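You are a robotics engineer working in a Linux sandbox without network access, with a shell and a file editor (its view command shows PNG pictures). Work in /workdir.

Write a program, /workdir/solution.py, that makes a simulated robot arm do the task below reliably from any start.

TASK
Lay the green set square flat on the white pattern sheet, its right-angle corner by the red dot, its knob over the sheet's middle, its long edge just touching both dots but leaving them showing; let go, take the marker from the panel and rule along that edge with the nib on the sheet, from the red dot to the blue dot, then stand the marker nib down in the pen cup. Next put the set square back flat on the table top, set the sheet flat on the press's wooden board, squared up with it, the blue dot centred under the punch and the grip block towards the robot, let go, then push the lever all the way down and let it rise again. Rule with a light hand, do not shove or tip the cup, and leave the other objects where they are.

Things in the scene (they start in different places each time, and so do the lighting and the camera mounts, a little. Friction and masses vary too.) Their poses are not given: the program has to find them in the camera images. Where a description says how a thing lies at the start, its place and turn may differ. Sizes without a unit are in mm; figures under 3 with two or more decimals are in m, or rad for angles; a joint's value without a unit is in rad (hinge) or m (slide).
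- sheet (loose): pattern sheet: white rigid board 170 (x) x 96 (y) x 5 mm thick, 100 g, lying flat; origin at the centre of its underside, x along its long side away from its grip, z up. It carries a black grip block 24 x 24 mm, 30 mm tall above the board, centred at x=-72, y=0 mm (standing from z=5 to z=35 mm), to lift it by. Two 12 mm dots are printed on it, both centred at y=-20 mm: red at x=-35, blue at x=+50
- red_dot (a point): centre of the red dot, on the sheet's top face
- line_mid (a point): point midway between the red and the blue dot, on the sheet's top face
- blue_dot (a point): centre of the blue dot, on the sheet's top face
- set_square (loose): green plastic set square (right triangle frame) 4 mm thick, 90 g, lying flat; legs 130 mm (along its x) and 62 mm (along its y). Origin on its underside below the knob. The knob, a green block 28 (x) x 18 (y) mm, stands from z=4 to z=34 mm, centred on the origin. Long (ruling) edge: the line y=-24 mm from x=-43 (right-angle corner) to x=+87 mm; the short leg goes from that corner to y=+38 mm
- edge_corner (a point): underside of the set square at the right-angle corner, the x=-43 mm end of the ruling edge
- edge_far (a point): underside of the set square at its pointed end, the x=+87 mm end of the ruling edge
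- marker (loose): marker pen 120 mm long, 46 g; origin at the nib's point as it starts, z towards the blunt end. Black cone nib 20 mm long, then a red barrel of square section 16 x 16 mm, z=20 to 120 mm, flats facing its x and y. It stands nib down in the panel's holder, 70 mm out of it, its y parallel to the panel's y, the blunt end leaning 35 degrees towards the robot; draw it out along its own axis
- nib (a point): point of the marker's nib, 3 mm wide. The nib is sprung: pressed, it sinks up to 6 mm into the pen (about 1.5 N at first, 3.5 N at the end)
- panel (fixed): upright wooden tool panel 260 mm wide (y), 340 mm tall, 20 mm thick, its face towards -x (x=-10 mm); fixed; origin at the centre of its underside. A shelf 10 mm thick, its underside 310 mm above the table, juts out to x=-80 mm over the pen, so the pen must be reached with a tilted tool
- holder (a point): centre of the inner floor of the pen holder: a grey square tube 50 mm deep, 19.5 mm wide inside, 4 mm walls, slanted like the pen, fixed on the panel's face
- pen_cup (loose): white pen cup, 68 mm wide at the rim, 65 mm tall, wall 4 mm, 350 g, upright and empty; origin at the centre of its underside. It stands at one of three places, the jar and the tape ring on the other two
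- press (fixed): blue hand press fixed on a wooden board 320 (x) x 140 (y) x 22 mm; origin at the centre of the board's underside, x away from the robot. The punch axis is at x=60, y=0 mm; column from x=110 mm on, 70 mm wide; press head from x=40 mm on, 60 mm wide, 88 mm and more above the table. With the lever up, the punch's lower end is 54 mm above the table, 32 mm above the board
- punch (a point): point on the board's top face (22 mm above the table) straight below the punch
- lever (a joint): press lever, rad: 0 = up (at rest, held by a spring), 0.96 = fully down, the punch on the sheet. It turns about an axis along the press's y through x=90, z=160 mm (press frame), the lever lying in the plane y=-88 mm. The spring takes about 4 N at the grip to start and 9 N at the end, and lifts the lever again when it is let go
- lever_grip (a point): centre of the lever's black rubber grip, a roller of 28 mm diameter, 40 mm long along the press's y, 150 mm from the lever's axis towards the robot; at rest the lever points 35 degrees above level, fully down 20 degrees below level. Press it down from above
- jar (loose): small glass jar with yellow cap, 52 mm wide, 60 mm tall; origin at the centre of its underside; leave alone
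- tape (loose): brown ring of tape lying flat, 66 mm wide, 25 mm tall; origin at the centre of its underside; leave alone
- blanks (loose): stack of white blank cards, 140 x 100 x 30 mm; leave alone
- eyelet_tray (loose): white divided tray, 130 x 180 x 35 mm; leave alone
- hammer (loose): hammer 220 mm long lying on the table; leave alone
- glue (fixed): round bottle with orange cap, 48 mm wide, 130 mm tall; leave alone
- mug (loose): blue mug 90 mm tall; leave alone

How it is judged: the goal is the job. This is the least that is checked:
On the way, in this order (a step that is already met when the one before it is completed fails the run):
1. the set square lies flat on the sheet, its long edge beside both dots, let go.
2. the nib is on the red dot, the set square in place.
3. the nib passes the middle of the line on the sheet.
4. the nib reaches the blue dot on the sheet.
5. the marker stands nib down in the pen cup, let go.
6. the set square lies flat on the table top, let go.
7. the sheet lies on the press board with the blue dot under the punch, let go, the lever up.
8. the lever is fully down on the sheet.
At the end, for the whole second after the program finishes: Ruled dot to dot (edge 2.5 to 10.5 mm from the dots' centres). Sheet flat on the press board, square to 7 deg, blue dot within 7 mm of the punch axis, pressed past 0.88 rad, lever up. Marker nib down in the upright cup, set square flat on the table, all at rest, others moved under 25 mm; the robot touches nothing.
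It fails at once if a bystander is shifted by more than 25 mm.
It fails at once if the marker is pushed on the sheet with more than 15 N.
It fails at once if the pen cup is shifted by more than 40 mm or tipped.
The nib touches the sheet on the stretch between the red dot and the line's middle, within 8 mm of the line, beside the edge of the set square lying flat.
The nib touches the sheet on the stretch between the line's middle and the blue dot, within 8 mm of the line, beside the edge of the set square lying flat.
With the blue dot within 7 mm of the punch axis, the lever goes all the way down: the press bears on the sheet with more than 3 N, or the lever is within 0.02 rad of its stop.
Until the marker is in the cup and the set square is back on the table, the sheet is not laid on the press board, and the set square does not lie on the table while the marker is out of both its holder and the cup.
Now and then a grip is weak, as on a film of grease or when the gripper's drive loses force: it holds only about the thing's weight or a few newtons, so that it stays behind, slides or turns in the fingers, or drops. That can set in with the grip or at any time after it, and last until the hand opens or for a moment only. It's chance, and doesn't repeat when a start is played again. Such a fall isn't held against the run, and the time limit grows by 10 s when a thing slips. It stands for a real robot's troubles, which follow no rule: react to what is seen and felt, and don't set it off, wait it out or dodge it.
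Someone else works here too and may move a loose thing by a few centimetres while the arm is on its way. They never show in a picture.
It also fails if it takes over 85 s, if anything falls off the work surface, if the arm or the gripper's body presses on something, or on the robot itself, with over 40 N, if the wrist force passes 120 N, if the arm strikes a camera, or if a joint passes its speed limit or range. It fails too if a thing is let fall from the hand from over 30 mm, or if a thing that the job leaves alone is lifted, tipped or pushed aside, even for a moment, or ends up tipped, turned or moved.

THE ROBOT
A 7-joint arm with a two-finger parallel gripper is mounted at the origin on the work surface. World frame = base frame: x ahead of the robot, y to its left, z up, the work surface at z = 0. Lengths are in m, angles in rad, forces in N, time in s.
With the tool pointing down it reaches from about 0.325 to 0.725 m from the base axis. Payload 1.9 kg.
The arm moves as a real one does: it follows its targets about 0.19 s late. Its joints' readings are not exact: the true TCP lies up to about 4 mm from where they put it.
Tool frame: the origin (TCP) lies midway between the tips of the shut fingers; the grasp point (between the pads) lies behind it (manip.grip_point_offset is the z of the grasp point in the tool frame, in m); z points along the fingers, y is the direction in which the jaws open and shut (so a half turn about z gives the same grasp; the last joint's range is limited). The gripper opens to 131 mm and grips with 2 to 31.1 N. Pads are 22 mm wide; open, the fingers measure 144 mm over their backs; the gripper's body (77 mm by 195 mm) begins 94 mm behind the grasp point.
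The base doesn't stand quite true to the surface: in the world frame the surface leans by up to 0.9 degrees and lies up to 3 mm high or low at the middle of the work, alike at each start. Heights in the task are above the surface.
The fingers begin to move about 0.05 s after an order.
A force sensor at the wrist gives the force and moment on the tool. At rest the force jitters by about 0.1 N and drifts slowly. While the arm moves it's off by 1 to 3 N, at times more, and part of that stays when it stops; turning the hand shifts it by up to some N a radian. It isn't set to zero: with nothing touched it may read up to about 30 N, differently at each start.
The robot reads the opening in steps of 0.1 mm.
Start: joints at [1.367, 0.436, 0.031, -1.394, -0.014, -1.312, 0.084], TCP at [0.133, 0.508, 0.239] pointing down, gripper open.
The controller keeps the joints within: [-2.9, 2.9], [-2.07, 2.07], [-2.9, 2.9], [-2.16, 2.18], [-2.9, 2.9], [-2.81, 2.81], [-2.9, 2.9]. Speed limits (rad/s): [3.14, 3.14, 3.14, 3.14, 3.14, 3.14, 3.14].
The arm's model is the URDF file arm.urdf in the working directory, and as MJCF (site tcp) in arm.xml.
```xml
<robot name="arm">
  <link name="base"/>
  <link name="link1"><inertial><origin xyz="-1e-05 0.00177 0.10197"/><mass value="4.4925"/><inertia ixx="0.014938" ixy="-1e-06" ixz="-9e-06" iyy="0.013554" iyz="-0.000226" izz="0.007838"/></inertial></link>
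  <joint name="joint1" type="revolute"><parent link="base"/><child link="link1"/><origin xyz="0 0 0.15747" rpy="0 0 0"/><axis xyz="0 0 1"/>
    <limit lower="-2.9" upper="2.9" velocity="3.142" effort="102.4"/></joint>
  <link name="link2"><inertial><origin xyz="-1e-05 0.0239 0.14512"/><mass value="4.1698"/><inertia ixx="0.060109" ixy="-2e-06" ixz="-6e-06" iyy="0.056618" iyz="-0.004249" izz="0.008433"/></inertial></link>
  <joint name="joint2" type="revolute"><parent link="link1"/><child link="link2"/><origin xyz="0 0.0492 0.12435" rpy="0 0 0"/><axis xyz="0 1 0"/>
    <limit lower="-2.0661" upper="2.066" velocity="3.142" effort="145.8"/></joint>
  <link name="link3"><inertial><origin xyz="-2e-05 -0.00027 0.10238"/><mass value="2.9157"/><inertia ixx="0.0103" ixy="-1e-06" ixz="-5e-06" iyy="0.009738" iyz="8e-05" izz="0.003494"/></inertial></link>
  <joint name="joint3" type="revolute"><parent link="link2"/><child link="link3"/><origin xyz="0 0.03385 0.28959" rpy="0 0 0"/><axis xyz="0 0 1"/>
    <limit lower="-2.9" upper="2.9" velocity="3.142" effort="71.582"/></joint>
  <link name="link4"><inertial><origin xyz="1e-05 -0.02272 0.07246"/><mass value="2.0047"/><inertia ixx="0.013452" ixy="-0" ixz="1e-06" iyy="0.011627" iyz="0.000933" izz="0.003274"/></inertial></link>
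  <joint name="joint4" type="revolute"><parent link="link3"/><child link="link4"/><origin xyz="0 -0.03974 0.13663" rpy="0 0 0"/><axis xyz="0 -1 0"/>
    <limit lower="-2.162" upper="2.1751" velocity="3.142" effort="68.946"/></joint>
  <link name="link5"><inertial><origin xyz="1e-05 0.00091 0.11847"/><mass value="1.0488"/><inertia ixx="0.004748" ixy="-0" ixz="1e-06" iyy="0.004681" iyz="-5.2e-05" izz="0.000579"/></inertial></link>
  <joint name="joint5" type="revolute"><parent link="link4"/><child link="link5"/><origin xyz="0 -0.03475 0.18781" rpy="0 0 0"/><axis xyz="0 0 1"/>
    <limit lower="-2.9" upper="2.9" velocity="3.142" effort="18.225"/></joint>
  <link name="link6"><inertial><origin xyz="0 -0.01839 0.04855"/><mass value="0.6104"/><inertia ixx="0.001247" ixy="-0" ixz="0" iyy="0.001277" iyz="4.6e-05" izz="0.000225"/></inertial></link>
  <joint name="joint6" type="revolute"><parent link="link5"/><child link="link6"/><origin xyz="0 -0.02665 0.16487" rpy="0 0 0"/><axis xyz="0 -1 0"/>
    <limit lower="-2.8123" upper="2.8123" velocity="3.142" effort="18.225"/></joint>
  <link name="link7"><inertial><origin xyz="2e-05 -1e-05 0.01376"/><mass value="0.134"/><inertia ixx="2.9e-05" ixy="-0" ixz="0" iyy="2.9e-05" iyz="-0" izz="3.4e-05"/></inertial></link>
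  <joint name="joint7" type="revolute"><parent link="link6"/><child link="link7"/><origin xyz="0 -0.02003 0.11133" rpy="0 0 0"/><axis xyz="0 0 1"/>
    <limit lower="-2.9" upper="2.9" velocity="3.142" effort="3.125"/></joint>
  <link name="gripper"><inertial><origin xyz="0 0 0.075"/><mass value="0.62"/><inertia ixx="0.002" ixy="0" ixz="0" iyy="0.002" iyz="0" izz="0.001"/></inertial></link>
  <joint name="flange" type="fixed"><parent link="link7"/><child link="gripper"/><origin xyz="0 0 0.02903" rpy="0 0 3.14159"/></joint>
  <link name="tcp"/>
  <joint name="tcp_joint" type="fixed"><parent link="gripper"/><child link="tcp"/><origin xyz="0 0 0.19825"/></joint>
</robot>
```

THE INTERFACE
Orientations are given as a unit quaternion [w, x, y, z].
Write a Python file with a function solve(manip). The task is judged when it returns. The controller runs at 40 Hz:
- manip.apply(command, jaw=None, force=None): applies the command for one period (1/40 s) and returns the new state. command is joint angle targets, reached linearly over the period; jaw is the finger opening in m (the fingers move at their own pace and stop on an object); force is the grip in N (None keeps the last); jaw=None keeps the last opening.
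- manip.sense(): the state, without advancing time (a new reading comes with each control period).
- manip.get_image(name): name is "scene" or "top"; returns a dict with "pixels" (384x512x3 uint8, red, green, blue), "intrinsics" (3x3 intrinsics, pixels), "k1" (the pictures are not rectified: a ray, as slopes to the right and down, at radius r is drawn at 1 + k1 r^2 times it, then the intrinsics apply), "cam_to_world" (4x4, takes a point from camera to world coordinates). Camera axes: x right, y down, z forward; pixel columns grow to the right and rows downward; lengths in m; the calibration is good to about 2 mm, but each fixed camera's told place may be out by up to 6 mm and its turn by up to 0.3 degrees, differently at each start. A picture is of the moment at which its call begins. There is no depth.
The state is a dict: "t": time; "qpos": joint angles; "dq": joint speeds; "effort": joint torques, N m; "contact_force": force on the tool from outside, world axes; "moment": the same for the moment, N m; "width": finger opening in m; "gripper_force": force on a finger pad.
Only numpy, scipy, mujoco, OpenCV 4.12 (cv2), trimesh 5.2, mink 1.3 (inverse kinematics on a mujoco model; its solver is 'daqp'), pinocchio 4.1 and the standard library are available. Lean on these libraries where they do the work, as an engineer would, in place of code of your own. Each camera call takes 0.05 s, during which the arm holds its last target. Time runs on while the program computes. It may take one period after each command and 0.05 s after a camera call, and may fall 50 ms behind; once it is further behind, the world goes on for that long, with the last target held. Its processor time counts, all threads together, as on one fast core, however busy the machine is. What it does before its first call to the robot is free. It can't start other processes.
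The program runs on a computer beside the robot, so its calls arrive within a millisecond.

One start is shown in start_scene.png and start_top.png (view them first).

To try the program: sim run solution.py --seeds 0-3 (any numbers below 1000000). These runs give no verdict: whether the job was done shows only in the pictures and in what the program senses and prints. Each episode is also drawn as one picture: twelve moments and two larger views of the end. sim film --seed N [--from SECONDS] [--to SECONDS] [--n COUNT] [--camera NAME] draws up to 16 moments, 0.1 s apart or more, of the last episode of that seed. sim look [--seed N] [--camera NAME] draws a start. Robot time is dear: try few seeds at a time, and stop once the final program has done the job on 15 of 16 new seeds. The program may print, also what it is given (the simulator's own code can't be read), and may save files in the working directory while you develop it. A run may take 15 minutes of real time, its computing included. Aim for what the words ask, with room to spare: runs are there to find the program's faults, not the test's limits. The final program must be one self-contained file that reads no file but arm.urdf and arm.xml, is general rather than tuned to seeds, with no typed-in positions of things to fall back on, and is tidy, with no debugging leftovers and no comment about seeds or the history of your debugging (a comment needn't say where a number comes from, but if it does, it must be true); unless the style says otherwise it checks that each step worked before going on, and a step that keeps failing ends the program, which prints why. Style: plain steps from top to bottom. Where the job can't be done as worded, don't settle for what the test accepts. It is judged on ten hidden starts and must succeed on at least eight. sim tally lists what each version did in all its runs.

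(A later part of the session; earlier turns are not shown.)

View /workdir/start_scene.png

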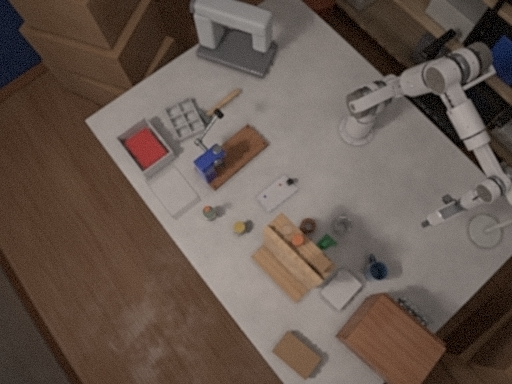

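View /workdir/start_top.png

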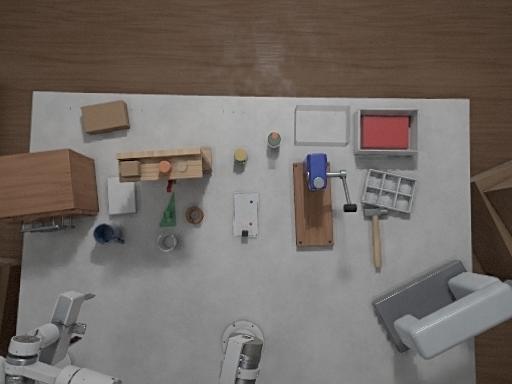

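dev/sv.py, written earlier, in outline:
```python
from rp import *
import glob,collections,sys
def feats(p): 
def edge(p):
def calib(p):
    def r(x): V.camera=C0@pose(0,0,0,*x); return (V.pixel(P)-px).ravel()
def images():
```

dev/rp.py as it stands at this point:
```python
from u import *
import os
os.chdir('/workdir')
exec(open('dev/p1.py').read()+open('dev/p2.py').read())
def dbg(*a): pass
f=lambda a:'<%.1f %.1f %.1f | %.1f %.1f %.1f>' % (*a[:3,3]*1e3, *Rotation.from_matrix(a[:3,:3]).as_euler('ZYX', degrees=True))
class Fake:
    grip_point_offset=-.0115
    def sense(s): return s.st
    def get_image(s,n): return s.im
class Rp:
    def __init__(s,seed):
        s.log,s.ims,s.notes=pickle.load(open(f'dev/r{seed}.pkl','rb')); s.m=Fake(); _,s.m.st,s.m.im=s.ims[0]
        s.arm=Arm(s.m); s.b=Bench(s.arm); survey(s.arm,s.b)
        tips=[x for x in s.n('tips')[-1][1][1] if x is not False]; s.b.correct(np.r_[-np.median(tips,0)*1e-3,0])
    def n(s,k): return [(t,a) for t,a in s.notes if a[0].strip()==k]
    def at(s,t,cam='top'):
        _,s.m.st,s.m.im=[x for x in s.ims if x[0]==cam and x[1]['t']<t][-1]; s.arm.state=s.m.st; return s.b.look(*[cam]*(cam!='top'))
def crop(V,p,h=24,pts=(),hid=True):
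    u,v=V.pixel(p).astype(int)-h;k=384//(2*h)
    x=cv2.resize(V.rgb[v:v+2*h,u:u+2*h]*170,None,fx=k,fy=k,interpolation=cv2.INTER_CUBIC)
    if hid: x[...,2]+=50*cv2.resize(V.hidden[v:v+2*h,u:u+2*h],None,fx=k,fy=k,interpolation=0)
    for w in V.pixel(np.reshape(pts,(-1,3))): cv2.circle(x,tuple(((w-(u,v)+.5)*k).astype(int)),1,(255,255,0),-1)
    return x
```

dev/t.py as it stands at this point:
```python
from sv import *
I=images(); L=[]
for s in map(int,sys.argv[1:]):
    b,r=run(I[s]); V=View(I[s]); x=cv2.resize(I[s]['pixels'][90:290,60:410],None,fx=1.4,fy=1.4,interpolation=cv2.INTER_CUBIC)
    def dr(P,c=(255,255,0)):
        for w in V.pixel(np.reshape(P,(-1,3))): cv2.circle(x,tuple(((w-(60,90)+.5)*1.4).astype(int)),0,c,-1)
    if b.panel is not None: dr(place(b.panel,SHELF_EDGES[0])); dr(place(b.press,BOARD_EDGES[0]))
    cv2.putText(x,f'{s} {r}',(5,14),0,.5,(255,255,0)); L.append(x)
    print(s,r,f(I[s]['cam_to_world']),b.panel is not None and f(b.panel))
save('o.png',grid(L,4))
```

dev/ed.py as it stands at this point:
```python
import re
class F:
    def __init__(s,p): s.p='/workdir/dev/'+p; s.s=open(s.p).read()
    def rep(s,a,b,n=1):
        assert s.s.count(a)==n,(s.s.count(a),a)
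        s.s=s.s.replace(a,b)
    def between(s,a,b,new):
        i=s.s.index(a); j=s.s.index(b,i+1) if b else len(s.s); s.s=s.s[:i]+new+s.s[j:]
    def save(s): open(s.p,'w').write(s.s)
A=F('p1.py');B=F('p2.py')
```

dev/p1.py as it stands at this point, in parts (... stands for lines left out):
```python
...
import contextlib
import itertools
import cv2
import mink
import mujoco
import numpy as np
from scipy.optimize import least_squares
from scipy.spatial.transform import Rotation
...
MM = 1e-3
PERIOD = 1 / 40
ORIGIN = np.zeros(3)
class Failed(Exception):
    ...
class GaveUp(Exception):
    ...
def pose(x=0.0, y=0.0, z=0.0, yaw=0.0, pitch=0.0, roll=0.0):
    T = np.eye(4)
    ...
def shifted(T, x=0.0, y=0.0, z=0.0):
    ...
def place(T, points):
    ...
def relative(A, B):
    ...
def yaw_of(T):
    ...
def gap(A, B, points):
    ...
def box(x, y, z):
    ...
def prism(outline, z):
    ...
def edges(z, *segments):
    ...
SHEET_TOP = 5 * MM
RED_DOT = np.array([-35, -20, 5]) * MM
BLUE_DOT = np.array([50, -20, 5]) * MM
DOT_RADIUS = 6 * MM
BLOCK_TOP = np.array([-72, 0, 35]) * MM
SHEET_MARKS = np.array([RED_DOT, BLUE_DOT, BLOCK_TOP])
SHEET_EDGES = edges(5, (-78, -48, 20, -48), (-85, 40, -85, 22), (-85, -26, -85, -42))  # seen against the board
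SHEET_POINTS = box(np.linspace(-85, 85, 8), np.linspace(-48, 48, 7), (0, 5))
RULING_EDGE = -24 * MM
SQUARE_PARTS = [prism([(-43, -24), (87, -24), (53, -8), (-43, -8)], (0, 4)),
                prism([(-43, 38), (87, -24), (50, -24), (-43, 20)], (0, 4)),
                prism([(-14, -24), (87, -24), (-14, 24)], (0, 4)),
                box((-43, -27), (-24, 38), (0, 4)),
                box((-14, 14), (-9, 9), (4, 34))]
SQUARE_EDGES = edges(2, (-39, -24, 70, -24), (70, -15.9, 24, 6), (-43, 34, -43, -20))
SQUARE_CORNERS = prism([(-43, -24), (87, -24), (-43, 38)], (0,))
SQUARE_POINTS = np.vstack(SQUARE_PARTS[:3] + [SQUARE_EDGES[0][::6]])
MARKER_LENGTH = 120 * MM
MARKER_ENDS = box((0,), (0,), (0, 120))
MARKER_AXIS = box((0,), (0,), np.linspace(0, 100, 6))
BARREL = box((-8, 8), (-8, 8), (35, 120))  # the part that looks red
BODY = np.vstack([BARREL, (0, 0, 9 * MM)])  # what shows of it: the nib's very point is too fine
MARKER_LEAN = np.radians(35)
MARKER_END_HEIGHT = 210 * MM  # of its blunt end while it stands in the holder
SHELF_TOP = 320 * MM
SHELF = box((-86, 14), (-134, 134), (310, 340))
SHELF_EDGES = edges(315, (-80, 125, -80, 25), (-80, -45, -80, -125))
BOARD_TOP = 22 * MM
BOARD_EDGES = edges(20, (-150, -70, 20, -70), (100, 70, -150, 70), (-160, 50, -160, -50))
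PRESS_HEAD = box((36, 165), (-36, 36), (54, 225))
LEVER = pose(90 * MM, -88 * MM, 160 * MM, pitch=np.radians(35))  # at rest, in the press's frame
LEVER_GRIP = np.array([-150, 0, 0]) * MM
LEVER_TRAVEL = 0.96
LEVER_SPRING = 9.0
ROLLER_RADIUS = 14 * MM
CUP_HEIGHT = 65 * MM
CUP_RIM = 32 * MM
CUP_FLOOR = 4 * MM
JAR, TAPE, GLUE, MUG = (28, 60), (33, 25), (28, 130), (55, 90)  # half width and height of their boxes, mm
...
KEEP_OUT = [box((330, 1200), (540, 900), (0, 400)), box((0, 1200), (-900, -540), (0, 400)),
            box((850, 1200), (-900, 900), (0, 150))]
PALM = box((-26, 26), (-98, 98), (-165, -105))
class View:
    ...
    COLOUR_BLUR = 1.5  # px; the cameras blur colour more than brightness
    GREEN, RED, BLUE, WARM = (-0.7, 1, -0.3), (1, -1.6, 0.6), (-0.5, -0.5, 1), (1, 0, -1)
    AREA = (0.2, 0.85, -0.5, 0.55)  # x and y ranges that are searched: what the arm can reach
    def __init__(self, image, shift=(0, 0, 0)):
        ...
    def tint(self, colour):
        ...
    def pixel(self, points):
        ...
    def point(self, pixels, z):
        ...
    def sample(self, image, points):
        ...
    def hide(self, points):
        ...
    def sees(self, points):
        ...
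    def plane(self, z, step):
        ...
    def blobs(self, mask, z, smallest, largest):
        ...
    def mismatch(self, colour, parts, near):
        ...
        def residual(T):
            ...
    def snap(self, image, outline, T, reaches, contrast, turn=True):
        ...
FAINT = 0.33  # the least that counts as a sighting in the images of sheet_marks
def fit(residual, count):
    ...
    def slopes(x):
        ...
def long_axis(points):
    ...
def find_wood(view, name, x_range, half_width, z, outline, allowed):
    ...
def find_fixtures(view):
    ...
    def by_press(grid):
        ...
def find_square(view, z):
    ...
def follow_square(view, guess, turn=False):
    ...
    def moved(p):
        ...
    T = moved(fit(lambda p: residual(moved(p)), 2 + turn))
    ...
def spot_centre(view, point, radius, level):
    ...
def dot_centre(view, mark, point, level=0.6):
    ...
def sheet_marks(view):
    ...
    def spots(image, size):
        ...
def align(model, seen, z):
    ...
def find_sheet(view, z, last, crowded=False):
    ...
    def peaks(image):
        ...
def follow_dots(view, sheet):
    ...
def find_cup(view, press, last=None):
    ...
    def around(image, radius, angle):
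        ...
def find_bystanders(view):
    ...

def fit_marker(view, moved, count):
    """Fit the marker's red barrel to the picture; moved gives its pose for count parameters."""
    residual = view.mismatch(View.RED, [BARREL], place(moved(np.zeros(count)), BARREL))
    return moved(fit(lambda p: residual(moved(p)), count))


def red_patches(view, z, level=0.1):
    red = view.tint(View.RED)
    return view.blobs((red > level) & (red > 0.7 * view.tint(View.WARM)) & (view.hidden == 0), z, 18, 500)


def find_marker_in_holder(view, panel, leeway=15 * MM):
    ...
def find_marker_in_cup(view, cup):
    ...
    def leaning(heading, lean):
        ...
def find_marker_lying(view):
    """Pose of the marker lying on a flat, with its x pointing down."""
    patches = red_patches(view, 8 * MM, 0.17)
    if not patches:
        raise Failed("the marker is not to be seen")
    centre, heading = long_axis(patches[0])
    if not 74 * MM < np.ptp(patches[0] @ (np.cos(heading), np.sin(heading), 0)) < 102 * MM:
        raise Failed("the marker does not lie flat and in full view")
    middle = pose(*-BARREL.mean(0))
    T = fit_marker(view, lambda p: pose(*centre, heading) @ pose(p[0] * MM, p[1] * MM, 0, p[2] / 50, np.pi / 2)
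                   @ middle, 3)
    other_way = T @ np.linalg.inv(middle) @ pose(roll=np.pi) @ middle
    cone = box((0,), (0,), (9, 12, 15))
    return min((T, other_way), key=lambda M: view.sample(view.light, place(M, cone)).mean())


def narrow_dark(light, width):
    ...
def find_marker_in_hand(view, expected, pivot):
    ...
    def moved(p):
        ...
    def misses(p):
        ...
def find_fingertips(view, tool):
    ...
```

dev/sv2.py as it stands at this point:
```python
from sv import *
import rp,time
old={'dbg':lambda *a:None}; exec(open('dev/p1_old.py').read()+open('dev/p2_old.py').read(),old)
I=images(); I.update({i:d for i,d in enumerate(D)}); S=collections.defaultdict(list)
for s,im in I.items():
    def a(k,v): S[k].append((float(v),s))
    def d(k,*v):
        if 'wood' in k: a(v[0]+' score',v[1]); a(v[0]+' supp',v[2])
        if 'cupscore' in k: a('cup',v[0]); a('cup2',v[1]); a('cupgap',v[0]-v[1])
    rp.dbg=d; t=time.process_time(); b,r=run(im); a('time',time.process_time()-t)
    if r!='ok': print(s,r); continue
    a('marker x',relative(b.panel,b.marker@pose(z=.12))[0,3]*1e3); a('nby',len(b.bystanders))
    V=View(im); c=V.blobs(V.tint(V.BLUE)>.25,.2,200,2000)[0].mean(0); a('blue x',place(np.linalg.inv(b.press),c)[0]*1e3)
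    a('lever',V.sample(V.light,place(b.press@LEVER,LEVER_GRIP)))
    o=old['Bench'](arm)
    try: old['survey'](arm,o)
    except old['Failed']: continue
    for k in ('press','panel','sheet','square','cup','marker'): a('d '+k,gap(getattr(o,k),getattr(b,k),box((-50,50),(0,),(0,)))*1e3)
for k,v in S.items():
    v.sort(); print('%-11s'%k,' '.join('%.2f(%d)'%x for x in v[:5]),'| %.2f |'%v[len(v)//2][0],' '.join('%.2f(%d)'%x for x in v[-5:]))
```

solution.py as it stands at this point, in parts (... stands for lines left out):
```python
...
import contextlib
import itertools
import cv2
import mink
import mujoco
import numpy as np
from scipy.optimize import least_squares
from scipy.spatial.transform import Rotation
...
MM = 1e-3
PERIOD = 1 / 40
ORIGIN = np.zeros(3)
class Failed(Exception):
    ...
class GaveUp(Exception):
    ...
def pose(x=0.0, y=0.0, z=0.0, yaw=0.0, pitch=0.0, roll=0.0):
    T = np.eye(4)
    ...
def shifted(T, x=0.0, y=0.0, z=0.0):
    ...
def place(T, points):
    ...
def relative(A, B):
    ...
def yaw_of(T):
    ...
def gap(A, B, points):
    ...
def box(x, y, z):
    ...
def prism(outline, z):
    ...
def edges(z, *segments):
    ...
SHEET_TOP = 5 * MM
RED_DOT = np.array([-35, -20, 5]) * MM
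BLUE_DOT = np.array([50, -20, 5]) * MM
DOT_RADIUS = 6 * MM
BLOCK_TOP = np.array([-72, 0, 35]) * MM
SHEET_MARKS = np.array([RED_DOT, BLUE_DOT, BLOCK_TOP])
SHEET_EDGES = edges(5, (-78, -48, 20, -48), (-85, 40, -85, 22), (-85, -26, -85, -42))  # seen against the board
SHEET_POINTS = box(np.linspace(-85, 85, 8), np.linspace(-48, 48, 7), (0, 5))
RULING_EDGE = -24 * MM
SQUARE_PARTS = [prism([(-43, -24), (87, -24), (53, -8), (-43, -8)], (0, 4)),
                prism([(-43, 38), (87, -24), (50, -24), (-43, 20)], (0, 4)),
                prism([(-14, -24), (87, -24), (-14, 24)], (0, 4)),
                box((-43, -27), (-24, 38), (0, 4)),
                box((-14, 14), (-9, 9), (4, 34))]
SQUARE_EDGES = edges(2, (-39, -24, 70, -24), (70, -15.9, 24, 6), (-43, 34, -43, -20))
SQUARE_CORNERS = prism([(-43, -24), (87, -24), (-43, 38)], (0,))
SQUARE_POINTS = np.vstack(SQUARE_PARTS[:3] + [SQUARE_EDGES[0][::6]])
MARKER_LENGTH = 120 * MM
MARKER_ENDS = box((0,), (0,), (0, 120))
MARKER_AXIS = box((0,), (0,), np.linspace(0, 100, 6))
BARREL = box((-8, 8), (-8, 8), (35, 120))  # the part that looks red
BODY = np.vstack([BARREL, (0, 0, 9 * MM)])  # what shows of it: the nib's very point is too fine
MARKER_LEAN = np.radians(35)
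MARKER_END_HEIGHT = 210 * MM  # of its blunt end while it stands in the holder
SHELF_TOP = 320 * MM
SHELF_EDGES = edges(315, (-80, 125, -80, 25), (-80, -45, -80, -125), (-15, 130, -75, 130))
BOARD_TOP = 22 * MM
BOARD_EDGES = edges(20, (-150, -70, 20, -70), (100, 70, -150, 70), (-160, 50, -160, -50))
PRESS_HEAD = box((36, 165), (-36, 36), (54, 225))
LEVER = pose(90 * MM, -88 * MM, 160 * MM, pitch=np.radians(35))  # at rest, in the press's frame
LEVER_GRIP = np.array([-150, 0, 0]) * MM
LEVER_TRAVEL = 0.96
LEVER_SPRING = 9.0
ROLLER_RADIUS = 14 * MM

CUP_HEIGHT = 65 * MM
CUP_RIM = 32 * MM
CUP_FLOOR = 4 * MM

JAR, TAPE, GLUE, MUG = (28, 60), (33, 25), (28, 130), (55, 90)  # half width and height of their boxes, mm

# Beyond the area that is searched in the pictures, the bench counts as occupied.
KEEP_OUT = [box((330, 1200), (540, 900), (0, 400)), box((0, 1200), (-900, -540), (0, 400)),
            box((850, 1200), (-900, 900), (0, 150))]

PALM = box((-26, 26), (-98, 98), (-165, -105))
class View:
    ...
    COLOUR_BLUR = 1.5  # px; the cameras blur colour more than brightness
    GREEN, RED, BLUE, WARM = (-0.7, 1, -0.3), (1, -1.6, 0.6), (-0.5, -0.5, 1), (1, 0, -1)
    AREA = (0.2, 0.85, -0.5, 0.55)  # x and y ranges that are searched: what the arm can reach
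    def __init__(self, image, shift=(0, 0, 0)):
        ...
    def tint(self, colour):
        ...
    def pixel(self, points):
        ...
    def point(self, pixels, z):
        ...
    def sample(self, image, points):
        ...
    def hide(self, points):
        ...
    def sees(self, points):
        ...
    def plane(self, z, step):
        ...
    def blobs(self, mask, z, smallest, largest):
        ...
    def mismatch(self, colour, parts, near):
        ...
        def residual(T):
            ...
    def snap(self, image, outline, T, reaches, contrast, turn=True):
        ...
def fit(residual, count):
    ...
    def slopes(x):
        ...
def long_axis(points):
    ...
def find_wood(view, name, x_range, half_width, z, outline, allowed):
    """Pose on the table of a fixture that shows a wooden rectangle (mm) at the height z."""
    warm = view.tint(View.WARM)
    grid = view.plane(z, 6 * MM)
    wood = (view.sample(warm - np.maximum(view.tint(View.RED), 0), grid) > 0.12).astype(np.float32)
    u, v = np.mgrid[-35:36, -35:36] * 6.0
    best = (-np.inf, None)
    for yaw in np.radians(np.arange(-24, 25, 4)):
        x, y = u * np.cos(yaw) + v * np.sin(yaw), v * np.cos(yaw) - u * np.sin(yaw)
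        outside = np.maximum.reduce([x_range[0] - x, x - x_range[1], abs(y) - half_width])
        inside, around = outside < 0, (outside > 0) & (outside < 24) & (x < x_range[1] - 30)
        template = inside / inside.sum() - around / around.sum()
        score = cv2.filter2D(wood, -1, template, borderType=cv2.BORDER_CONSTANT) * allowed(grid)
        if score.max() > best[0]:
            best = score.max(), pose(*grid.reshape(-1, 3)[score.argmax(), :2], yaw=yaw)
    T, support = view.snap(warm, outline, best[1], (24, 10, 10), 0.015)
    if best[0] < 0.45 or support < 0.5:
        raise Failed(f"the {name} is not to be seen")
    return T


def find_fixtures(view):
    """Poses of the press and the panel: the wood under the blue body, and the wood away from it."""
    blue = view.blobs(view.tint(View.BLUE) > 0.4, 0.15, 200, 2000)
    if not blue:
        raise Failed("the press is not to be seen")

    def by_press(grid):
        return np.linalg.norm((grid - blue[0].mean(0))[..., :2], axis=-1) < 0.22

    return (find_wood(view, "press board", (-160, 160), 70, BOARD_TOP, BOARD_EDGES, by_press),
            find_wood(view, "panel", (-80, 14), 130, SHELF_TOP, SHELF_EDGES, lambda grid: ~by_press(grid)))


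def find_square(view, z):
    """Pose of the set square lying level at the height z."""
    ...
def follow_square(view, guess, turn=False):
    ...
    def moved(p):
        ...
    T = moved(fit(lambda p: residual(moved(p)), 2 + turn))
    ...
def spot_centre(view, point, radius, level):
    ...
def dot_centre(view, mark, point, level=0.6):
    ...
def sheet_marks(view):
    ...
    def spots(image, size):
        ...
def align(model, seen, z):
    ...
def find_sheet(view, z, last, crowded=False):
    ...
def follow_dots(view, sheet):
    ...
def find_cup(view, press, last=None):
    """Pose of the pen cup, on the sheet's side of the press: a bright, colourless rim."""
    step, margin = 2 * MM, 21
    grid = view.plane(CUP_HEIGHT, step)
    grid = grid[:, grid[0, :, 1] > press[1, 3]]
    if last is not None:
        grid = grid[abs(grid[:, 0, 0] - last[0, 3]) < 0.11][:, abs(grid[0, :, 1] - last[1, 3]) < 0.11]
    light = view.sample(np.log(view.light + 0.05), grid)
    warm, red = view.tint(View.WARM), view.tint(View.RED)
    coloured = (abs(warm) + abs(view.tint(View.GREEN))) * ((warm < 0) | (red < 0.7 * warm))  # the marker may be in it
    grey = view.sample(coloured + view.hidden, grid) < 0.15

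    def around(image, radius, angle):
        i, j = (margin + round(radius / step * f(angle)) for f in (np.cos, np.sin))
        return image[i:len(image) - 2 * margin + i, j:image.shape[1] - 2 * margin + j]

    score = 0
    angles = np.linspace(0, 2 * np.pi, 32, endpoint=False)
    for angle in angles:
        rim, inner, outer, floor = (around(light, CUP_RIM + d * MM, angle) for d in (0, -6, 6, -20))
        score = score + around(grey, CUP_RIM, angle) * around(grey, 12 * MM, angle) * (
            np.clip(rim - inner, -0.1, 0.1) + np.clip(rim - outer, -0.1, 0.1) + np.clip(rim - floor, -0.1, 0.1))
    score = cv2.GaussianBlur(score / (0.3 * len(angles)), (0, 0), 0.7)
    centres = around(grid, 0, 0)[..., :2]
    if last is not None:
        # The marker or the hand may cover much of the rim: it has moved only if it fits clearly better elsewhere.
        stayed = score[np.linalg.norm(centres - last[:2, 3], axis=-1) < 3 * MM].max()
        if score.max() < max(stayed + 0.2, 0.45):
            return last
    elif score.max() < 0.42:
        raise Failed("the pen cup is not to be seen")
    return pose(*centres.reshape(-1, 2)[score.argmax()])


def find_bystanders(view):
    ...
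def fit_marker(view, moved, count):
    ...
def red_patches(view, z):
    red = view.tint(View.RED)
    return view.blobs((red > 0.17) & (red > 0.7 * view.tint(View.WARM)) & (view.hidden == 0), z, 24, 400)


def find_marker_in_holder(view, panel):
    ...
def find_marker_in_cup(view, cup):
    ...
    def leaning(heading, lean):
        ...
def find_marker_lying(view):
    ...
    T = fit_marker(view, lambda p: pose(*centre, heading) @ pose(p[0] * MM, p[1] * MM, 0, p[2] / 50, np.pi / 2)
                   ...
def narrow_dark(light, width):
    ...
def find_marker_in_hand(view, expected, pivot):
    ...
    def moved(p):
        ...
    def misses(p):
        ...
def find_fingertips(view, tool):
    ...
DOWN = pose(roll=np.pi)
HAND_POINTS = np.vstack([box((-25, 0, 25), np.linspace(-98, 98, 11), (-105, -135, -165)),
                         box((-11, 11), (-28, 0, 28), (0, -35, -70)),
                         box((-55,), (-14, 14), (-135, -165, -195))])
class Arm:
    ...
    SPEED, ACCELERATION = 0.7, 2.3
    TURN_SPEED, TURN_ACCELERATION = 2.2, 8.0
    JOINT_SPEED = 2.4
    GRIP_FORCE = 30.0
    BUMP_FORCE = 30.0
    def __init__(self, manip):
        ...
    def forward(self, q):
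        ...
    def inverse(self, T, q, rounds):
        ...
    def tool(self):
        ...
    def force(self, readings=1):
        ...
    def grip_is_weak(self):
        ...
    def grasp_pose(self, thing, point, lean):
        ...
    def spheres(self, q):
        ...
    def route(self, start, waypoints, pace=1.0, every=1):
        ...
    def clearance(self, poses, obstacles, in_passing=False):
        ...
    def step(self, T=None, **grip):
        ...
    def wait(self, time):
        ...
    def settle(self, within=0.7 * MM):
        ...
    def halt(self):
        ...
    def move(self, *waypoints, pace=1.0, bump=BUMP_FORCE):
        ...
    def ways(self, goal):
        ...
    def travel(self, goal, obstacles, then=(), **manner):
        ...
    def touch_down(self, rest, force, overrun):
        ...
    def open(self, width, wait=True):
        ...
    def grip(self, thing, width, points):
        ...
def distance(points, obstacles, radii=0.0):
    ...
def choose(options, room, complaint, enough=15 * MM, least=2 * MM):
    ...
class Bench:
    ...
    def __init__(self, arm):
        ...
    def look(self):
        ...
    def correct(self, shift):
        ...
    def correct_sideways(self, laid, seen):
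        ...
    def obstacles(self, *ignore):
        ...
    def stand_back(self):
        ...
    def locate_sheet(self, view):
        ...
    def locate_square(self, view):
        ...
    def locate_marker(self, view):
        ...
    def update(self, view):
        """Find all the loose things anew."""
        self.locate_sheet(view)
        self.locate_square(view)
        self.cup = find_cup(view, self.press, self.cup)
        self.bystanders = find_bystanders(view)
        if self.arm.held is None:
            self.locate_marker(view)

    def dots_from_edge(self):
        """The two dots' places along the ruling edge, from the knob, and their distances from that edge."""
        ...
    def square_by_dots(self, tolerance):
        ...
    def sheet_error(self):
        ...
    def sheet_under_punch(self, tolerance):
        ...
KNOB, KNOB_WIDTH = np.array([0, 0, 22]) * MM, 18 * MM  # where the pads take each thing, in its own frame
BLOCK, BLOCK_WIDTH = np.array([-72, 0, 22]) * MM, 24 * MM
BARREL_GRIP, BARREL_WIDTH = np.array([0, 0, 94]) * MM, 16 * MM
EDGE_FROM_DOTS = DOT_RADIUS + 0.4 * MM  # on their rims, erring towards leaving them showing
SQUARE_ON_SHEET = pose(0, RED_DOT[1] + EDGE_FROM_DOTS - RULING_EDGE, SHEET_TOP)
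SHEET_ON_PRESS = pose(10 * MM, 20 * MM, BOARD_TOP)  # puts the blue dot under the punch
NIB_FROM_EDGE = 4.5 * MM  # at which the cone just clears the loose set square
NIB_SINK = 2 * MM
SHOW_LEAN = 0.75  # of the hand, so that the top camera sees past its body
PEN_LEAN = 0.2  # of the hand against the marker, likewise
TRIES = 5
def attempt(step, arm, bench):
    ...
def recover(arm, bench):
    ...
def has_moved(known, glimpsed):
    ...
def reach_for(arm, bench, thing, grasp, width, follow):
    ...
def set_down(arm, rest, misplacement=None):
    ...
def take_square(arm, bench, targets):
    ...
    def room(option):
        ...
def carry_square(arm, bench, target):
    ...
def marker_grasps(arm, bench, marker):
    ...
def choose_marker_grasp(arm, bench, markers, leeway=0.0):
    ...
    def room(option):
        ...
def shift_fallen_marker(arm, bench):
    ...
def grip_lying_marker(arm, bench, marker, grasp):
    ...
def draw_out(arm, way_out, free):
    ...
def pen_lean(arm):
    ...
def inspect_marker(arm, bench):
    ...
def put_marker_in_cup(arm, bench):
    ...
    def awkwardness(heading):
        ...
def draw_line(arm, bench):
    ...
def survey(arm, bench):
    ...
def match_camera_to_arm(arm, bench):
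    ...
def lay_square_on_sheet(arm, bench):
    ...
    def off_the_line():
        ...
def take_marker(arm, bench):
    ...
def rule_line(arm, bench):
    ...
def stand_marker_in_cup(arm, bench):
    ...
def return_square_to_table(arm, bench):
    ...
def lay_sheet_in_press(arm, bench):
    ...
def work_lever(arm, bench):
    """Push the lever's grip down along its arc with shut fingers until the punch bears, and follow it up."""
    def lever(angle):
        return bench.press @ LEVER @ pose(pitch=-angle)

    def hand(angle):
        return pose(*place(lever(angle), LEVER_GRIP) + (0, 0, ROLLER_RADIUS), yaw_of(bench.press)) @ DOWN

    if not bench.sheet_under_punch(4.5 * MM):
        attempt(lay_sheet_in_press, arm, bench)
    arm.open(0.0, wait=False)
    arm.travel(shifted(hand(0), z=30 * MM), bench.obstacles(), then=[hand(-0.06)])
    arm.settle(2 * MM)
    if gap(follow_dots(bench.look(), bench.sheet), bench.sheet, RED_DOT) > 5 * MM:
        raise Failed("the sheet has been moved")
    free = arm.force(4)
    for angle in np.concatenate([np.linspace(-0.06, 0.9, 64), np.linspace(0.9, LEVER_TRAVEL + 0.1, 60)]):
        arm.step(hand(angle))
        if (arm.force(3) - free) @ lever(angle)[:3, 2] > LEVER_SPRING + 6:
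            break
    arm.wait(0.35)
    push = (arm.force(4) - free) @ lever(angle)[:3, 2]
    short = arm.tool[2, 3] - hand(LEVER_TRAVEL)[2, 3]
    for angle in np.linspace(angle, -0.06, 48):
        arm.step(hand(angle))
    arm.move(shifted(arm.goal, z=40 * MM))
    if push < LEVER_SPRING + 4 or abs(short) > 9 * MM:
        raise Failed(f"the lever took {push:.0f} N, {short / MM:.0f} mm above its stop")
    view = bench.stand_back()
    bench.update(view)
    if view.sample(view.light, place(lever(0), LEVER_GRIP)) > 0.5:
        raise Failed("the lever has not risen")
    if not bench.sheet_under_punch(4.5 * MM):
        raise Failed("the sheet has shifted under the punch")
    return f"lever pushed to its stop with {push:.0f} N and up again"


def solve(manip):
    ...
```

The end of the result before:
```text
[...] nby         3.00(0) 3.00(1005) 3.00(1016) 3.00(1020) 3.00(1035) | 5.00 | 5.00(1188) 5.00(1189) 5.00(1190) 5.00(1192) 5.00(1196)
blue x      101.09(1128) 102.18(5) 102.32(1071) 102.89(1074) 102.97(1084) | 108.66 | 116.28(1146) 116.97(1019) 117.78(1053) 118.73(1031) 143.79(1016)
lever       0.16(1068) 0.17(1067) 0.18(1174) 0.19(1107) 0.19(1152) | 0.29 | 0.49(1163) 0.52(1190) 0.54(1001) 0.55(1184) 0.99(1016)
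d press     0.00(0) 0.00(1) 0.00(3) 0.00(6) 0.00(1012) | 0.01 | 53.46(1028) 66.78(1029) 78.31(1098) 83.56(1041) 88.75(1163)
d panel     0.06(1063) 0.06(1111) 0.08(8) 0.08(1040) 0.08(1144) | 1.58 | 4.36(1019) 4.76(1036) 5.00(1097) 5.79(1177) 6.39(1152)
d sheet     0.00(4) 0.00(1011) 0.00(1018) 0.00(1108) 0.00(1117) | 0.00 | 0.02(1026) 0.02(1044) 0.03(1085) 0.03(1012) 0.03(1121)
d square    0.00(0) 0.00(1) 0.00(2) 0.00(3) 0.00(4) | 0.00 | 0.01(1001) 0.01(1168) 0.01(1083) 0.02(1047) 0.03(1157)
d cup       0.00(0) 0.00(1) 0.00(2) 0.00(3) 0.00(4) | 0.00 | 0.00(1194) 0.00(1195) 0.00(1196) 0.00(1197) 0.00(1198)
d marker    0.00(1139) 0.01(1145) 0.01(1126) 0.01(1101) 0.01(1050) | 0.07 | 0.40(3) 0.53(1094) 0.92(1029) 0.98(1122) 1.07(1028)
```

```bash
cd /workdir/dev; cat > t.py <<'E'
from sv import *
import rp
I=images(); L=[]; M=[]
for s in (1021,1192,1095,1020,1031,1066,1123,1189):
    b,r=run(I[s]); V=View(I[s]); L.append(cv2.resize(crop(V,b.cup[:3,3]+(0,0,.065),16),(240,240)))
for s in (1045,1081,1016,211):
    V=View(I[s]); out=[]; k=rp.find_wood
    rp.find_wood=lambda *a:(out.append(k(*a)),out[-1])[1]
    try: find_fixtures(V)
    except Failed: pass
    rp.find_wood=k; w=V.tint(V.WARM)
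    x=np.dstack([w*600,V.light*100,255.*((w>.1)&(V.tint(V.RED)<.8*w))]).clip(0,255).astype('u1')
    x=cv2.resize(x[100:280,70:390],None,fx=3,fy=3)
    for P in (place(out[0],BOARD_EDGES[0]),place(out[1],SHELF_EDGES[0])):
        for p in V.pixel(P): cv2.circle(x,tuple(((p-(70,100)+.5)*3).astype(int)),1,(255,255,0),-1)
    M.append(x)
save('o.png',np.vstack([np.hstack(L),grid(M,2)]))
E
python3 t.py
```

View /workdir/dev/o.png

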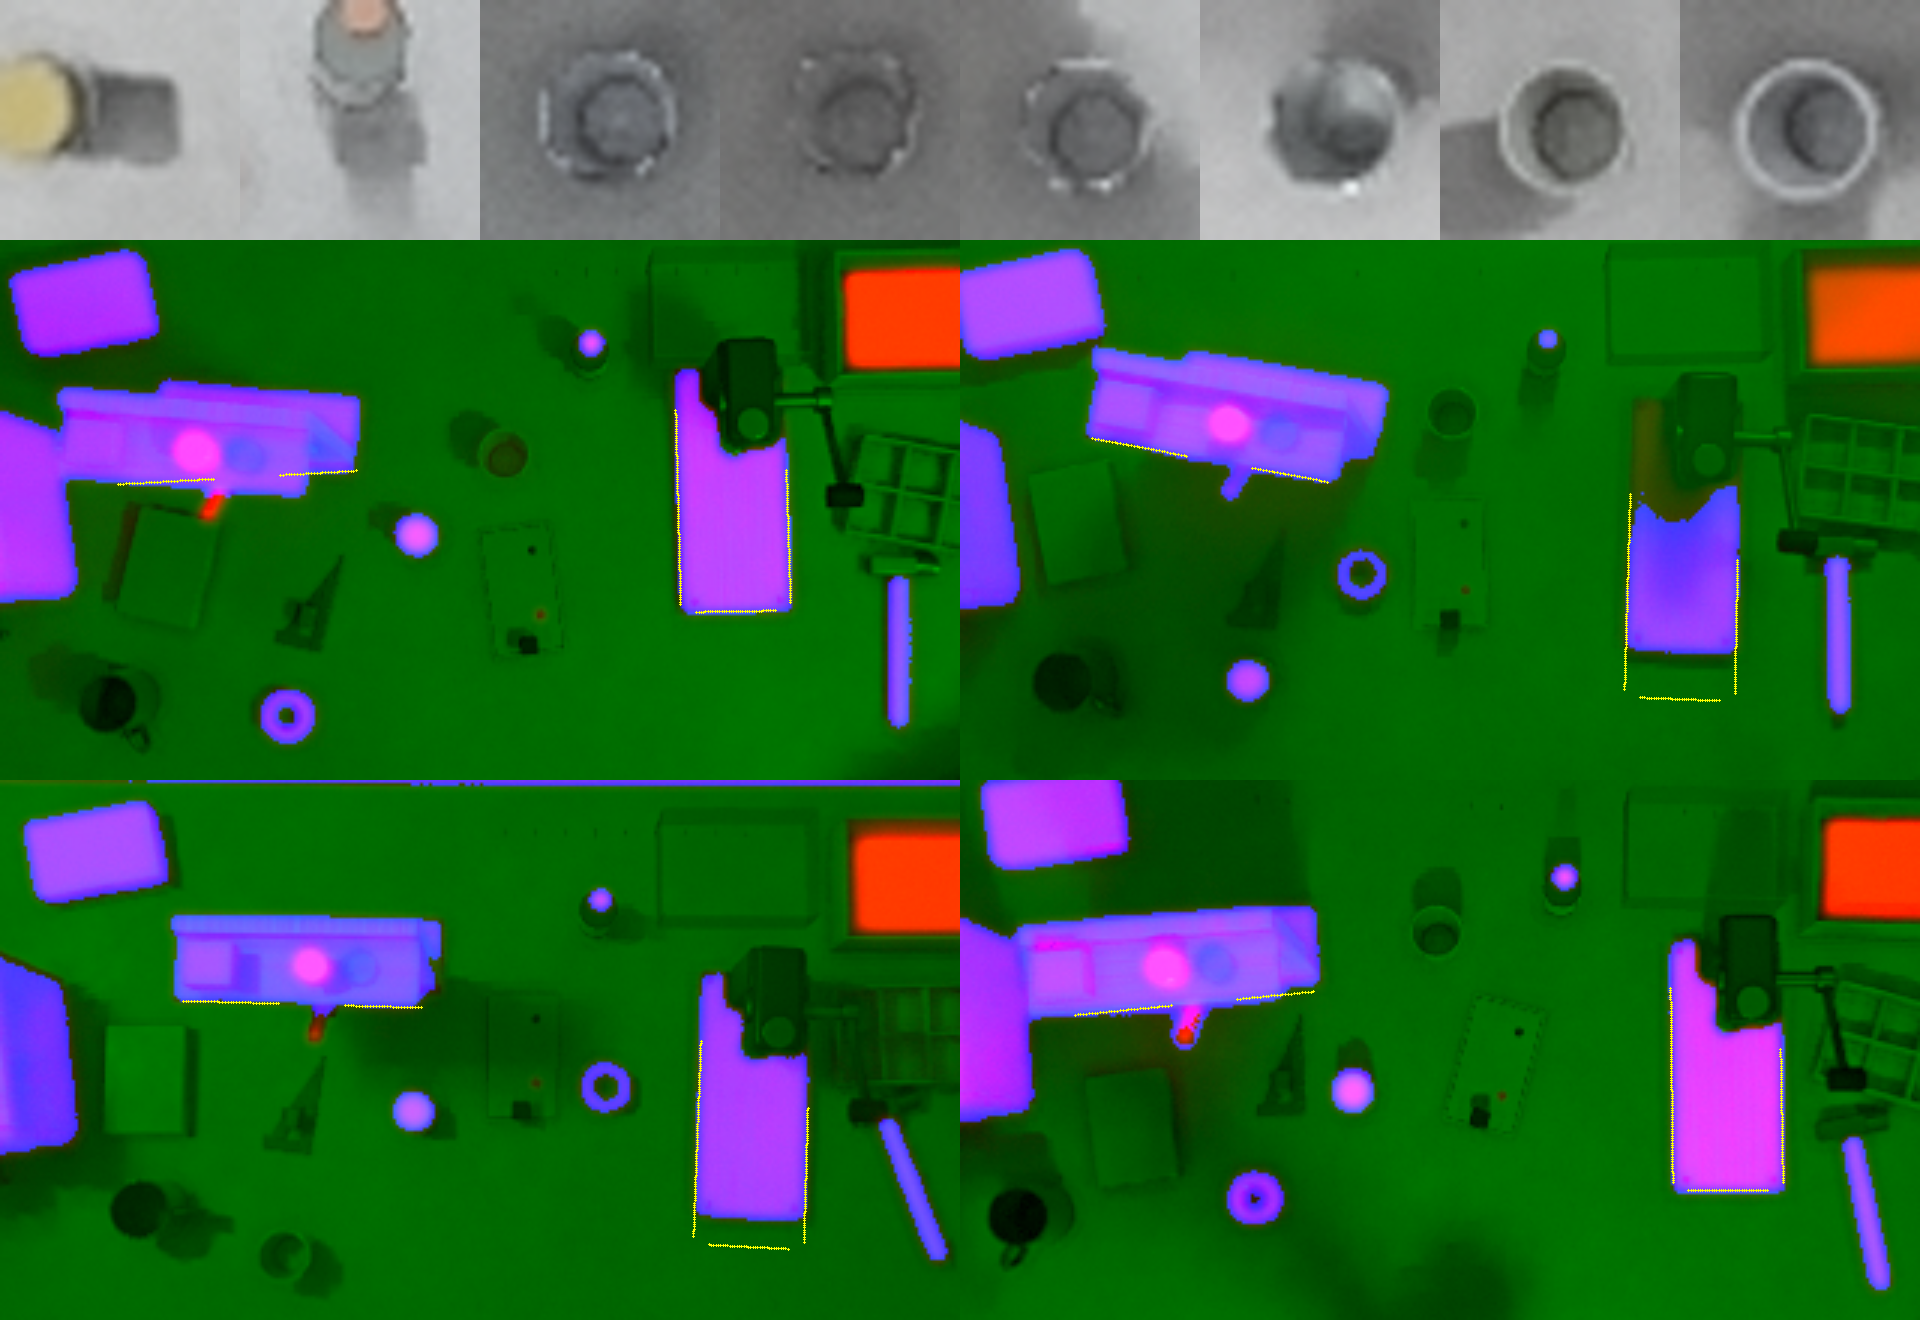

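```bash
cd /workdir/dev; python3 - <<'E'
from ed import *
A.rep('"press board", (-160, 160), 70','"press board", (-160, 20), 70')
A.rep('"panel", (-80, 14), 130','"panel", (-80, -20), 130')
A.rep('a fixture that shows a wooden rectangle (mm) at the height z.','a fixture whose near end shows as a wooden rectangle (mm) at the height z.')
A.rep('support < 0.5:','support < 0.6:')
A.rep('def red_patches(view, z, level=0.1):','def red_patches(view, z, level=0.1, purity=0.5):')
A.rep('(red > 0.7 * view.tint(View.WARM))','(red > purity * view.tint(View.WARM))')
A.rep('red_patches(view, 8 * MM, 0.17)','red_patches(view, 8 * MM, level=0.15, purity=0.7)')
A.rep('''a bright, colourless rim."""''','''a bright, colourless rim over a dark-edged floor."""''')
A.rep('''    light = view.sample(np.log(view.light + 0.05), grid)
''','''    light, below = (view.sample(np.log(view.light + 0.05), grid - (0, 0, z)) for z in (0, CUP_HEIGHT - CUP_FLOOR))
''')
A.between('''        score = score + around(grey''','''    centres = around(''','''        edge, within, wall = (around(below, CUP_FLOOR_RADIUS + d * MM, angle) for d in (0, -6, 6))
        contrasts = np.clip([rim - inner, rim - outer, rim - floor, within - edge, wall - edge], -0.1, 0.1) / 0.1
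        score = score + around(grey, CUP_RIM, angle) * around(grey, 12 * MM, angle) * contrasts.mean(0)
    score = cv2.GaussianBlur(score / len(angles), (0, 0), 0.7)
''')
A.rep('CUP_FLOOR = 4 * MM\n','CUP_FLOOR, CUP_FLOOR_RADIUS = 4 * MM, 24 * MM\n')
B.rep('''        self.bystanders = find_bystanders(view)
        if self.arm.held is None:
            self.locate_marker(view)
''','''        if self.arm.held is None:
            self.locate_marker(view)
            view.hide(place(self.marker, box((-14, 14), (-14, 14), (30, 128))))
        self.bystanders = find_bystanders(view)
''')
B.rep('''    if view.sample(view.light, place(lever(0), LEVER_GRIP)) > 0.5:
''','''    up, down = view.sample(view.light, [place(lever(angle), LEVER_GRIP) for angle in (0, 0.6)])
    if up > down:  # the grip is black
''')
A.save();B.save()
E
sed -i "s/a('lever',V.sample(V.light,place(b.press@LEVER,LEVER_GRIP)))/a('lever',V.sample(V.light,place(b.press@LEVER,LEVER_GRIP))\/V.sample(V.light,place(b.press@LEVER@pose(pitch=-.6),LEVER_GRIP))); a('leverpx',np.linalg.norm(V.pixel(place(b.press@LEVER,LEVER_GRIP))-V.pixel(place(b.press@LEVER@pose(pitch=-.6),LEVER_GRIP)))); a('leverpx2',np.linalg.norm(V.pixel(place(b.press@LEVER@pose(pitch=-.96),LEVER_GRIP))-V.pixel(place(b.press@LEVER@pose(pitch=-.6),LEVER_GRIP))))/; s/^import rp,time/import rp,time\nif sys.argv[1:]: rp.CUP_FLOOR_RADIUS=float(sys.argv[1])*1e-3/" sv2.py
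export OMP_NUM_THREADS=1 OPENBLAS_NUM_THREADS=1
python3 sv2.py > a24 & python3 sv2.py 22 > a22 & python3 sv2.py 26 > a26; wait; cat a24; grep cup a22 a26
```

```text
press board score 0.86(1177) 0.86(1097) 0.86(1195) 0.87(1107) 0.87(1172) | 0.92 | 0.96(1139) 0.96(1031) 0.97(1186) 0.97(1100) 0.97(1080)
press board supp 0.80(7) 0.81(1139) 0.81(1046) 0.84(1178) 0.85(1177) | 1.00 | 1.00(1192) 1.00(1194) 1.00(1196) 1.00(1197) 1.00(1198)
panel score 0.80(211) 0.82(1140) 0.83(1045) 0.84(1030) 0.84(1165) | 0.90 | 0.95(1123) 0.95(1062) 0.96(1025) 0.96(1042) 0.96(1026)
panel supp  0.67(1094) 0.71(211) 0.75(1054) 0.75(1140) 0.76(1118) | 0.97 | 1.00(1185) 1.00(1189) 1.00(1190) 1.00(1193) 1.00(1197)
cup         0.30(1021) 0.34(1020) 0.35(1066) 0.36(12) 0.38(1013) | 0.53 | 0.61(1135) 0.61(1137) 0.62(1028) 0.64(1115) 0.64(1023)
cup2        0.23(1047) 0.24(1175) 0.25(1144) 0.25(1133) 0.25(1137) | 0.29 | 0.34(1141) 0.35(1123) 0.35(1012) 0.36(1062) 0.36(1194)
cupgap      0.01(1021) 0.03(1020) 0.04(12) 0.06(1013) 0.08(1066) | 0.24 | 0.33(1023) 0.34(1042) 0.34(1189) 0.37(1137) 0.37(1115)
time        0.17(1005) 0.18(1006) 0.18(1135) 0.18(1074) 0.18(1004) | 0.22 | 0.25(1198) 0.25(1043) 0.25(1095) 0.25(1110) 0.27(211)
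marker x    -107.01(1140) -106.30(1194) -106.07(1010) -105.58(1116) -105.29(10) | -101.96 | -97.40(1162) -97.35(1123) -97.16(1147) -96.77(1050) -96.09(1007)
nby         3.00(0) 3.00(1005) 3.00(1016) 3.00(1020) 3.00(1035) | 5.00 | 5.00(1188) 5.00(1189) 5.00(1190) 5.00(1192) 5.00(1196)
blue x      101.13(1128) 101.26(1045) 102.18(5) 102.31(1071) 102.88(1074) | 108.66 | 116.28(1146) 116.95(1019) 117.77(1053) 118.73(1031) 122.53(1081)
lever       0.16(1067) 0.18(1152) 0.19(1079) 0.20(1124) 0.20(1042) | 0.29 | 0.52(1115) 0.53(1031) 0.57(1184) 0.62(1165) 0.68(1168)
leverpx     9.74(1181) 9.94(1010) 10.03(6) 10.11(1137) 10.14(1042) | 11.12 | 12.04(1186) 12.04(1128) 12.09(1166) 12.10(1122) 12.13(1176)
leverpx2    2.97(1036) 3.03(1155) 3.04(1077) 3.05(7) 3.06(1162) | 3.67 | 4.45(1012) 4.55(1197) 4.64(1020) 4.65(1183) 4.70(1001)
d press     0.00(1) 0.00(2) 0.00(5) 0.00(1007) 0.00(1009) | 0.01 | 53.48(1028) 66.79(1029) 78.31(1098) 83.57(1041) 88.75(1163)
d panel     0.03(8) 0.06(1063) 0.06(1111) 0.08(1040) 0.08(1144) | 1.63 | 4.36(1019) 4.59(1036) 5.00(1097) 5.79(1177) 6.41(1152)
d sheet     0.00(4) 0.00(1011) 0.00(1018) 0.00(1108) 0.00(1117) | 0.00 | 0.02(1026) 0.02(1044) 0.03(1085) 0.03(1012) 0.03(1121)
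d square    0.00(0) 0.00(1) 0.00(2) 0.00(3) 0.00(4) | 0.00 | 0.01(1168) 0.01(1083) 0.02(1047) 0.03(1157) 0.16(1094)
d cup       0.00(1) 0.00(2) 0.00(3) 0.00(8) 0.00(9) | 2.00 | 2.83(1178) 2.83(1183) 4.00(1027) 4.47(1079) 4.47(1143)
d marker    0.00(1139) 0.01(1145) 0.01(1126) 0.01(1095) 0.01(1050) | 0.07 | 0.49(1036) 0.90(1194) 0.92(1029) 1.07(1028) 2.23(1094)
a22:cup         0.37(1066) 0.39(1020) 0.42(1015) 0.44(1192) 0.45(1193) | 0.61 | 0.77(1014) 0.78(1028) 0.78(1023) 0.78(1168) 0.79(1038)
a22:cup2        0.24(4) 0.25(1190) 0.25(1159) 0.25(1161) 0.25(1140) | 0.30 | 0.37(1061) 0.37(1196) 0.38(1103) 0.39(1141) 0.40(1062)
a22:cupgap      0.09(1020) 0.10(1066) 0.11(1015) 0.12(1192) 0.13(12) | 0.31 | 0.47(1) 0.48(1093) 0.49(1198) 0.49(1161) 0.50(1028)
a22:d cup       0.00(0) 0.00(1) 0.00(2) 0.00(4) 0.00(5) | 2.00 | 4.00(1066) 4.00(1086) 4.00(1191) 4.47(1013) 6.00(1146)
a26:cup         0.31(1021) 0.32(1096) 0.35(1068) 0.35(12) 0.36(1120) | 0.47 | 0.61(1019) 0.61(1115) 0.61(1137) 0.61(1145) 0.62(1165)
a26:cup2        0.25(1054) 0.25(1005) 0.26(1150) 0.26(1179) 0.26(1182) | 0.29 | 0.34(1181) 0.34(1123) 0.35(1092) 0.35(1026) 0.36(1156)
a26:cupgap      0.04(1021) 0.04(3) 0.05(1031) 0.05(1020) 0.05(1096) | 0.18 | 0.32(1077) 0.33(1179) 0.33(1115) 0.34(1019) 0.35(1137)
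a26:d cup       0.00(3) 0.00(1013) 0.00(1014) 0.00(1018) 0.00(1026) | 2.00 | 4.47(1186) 4.47(1197) 5.66(1068) 5.66(1164) 6.32(1143)
```

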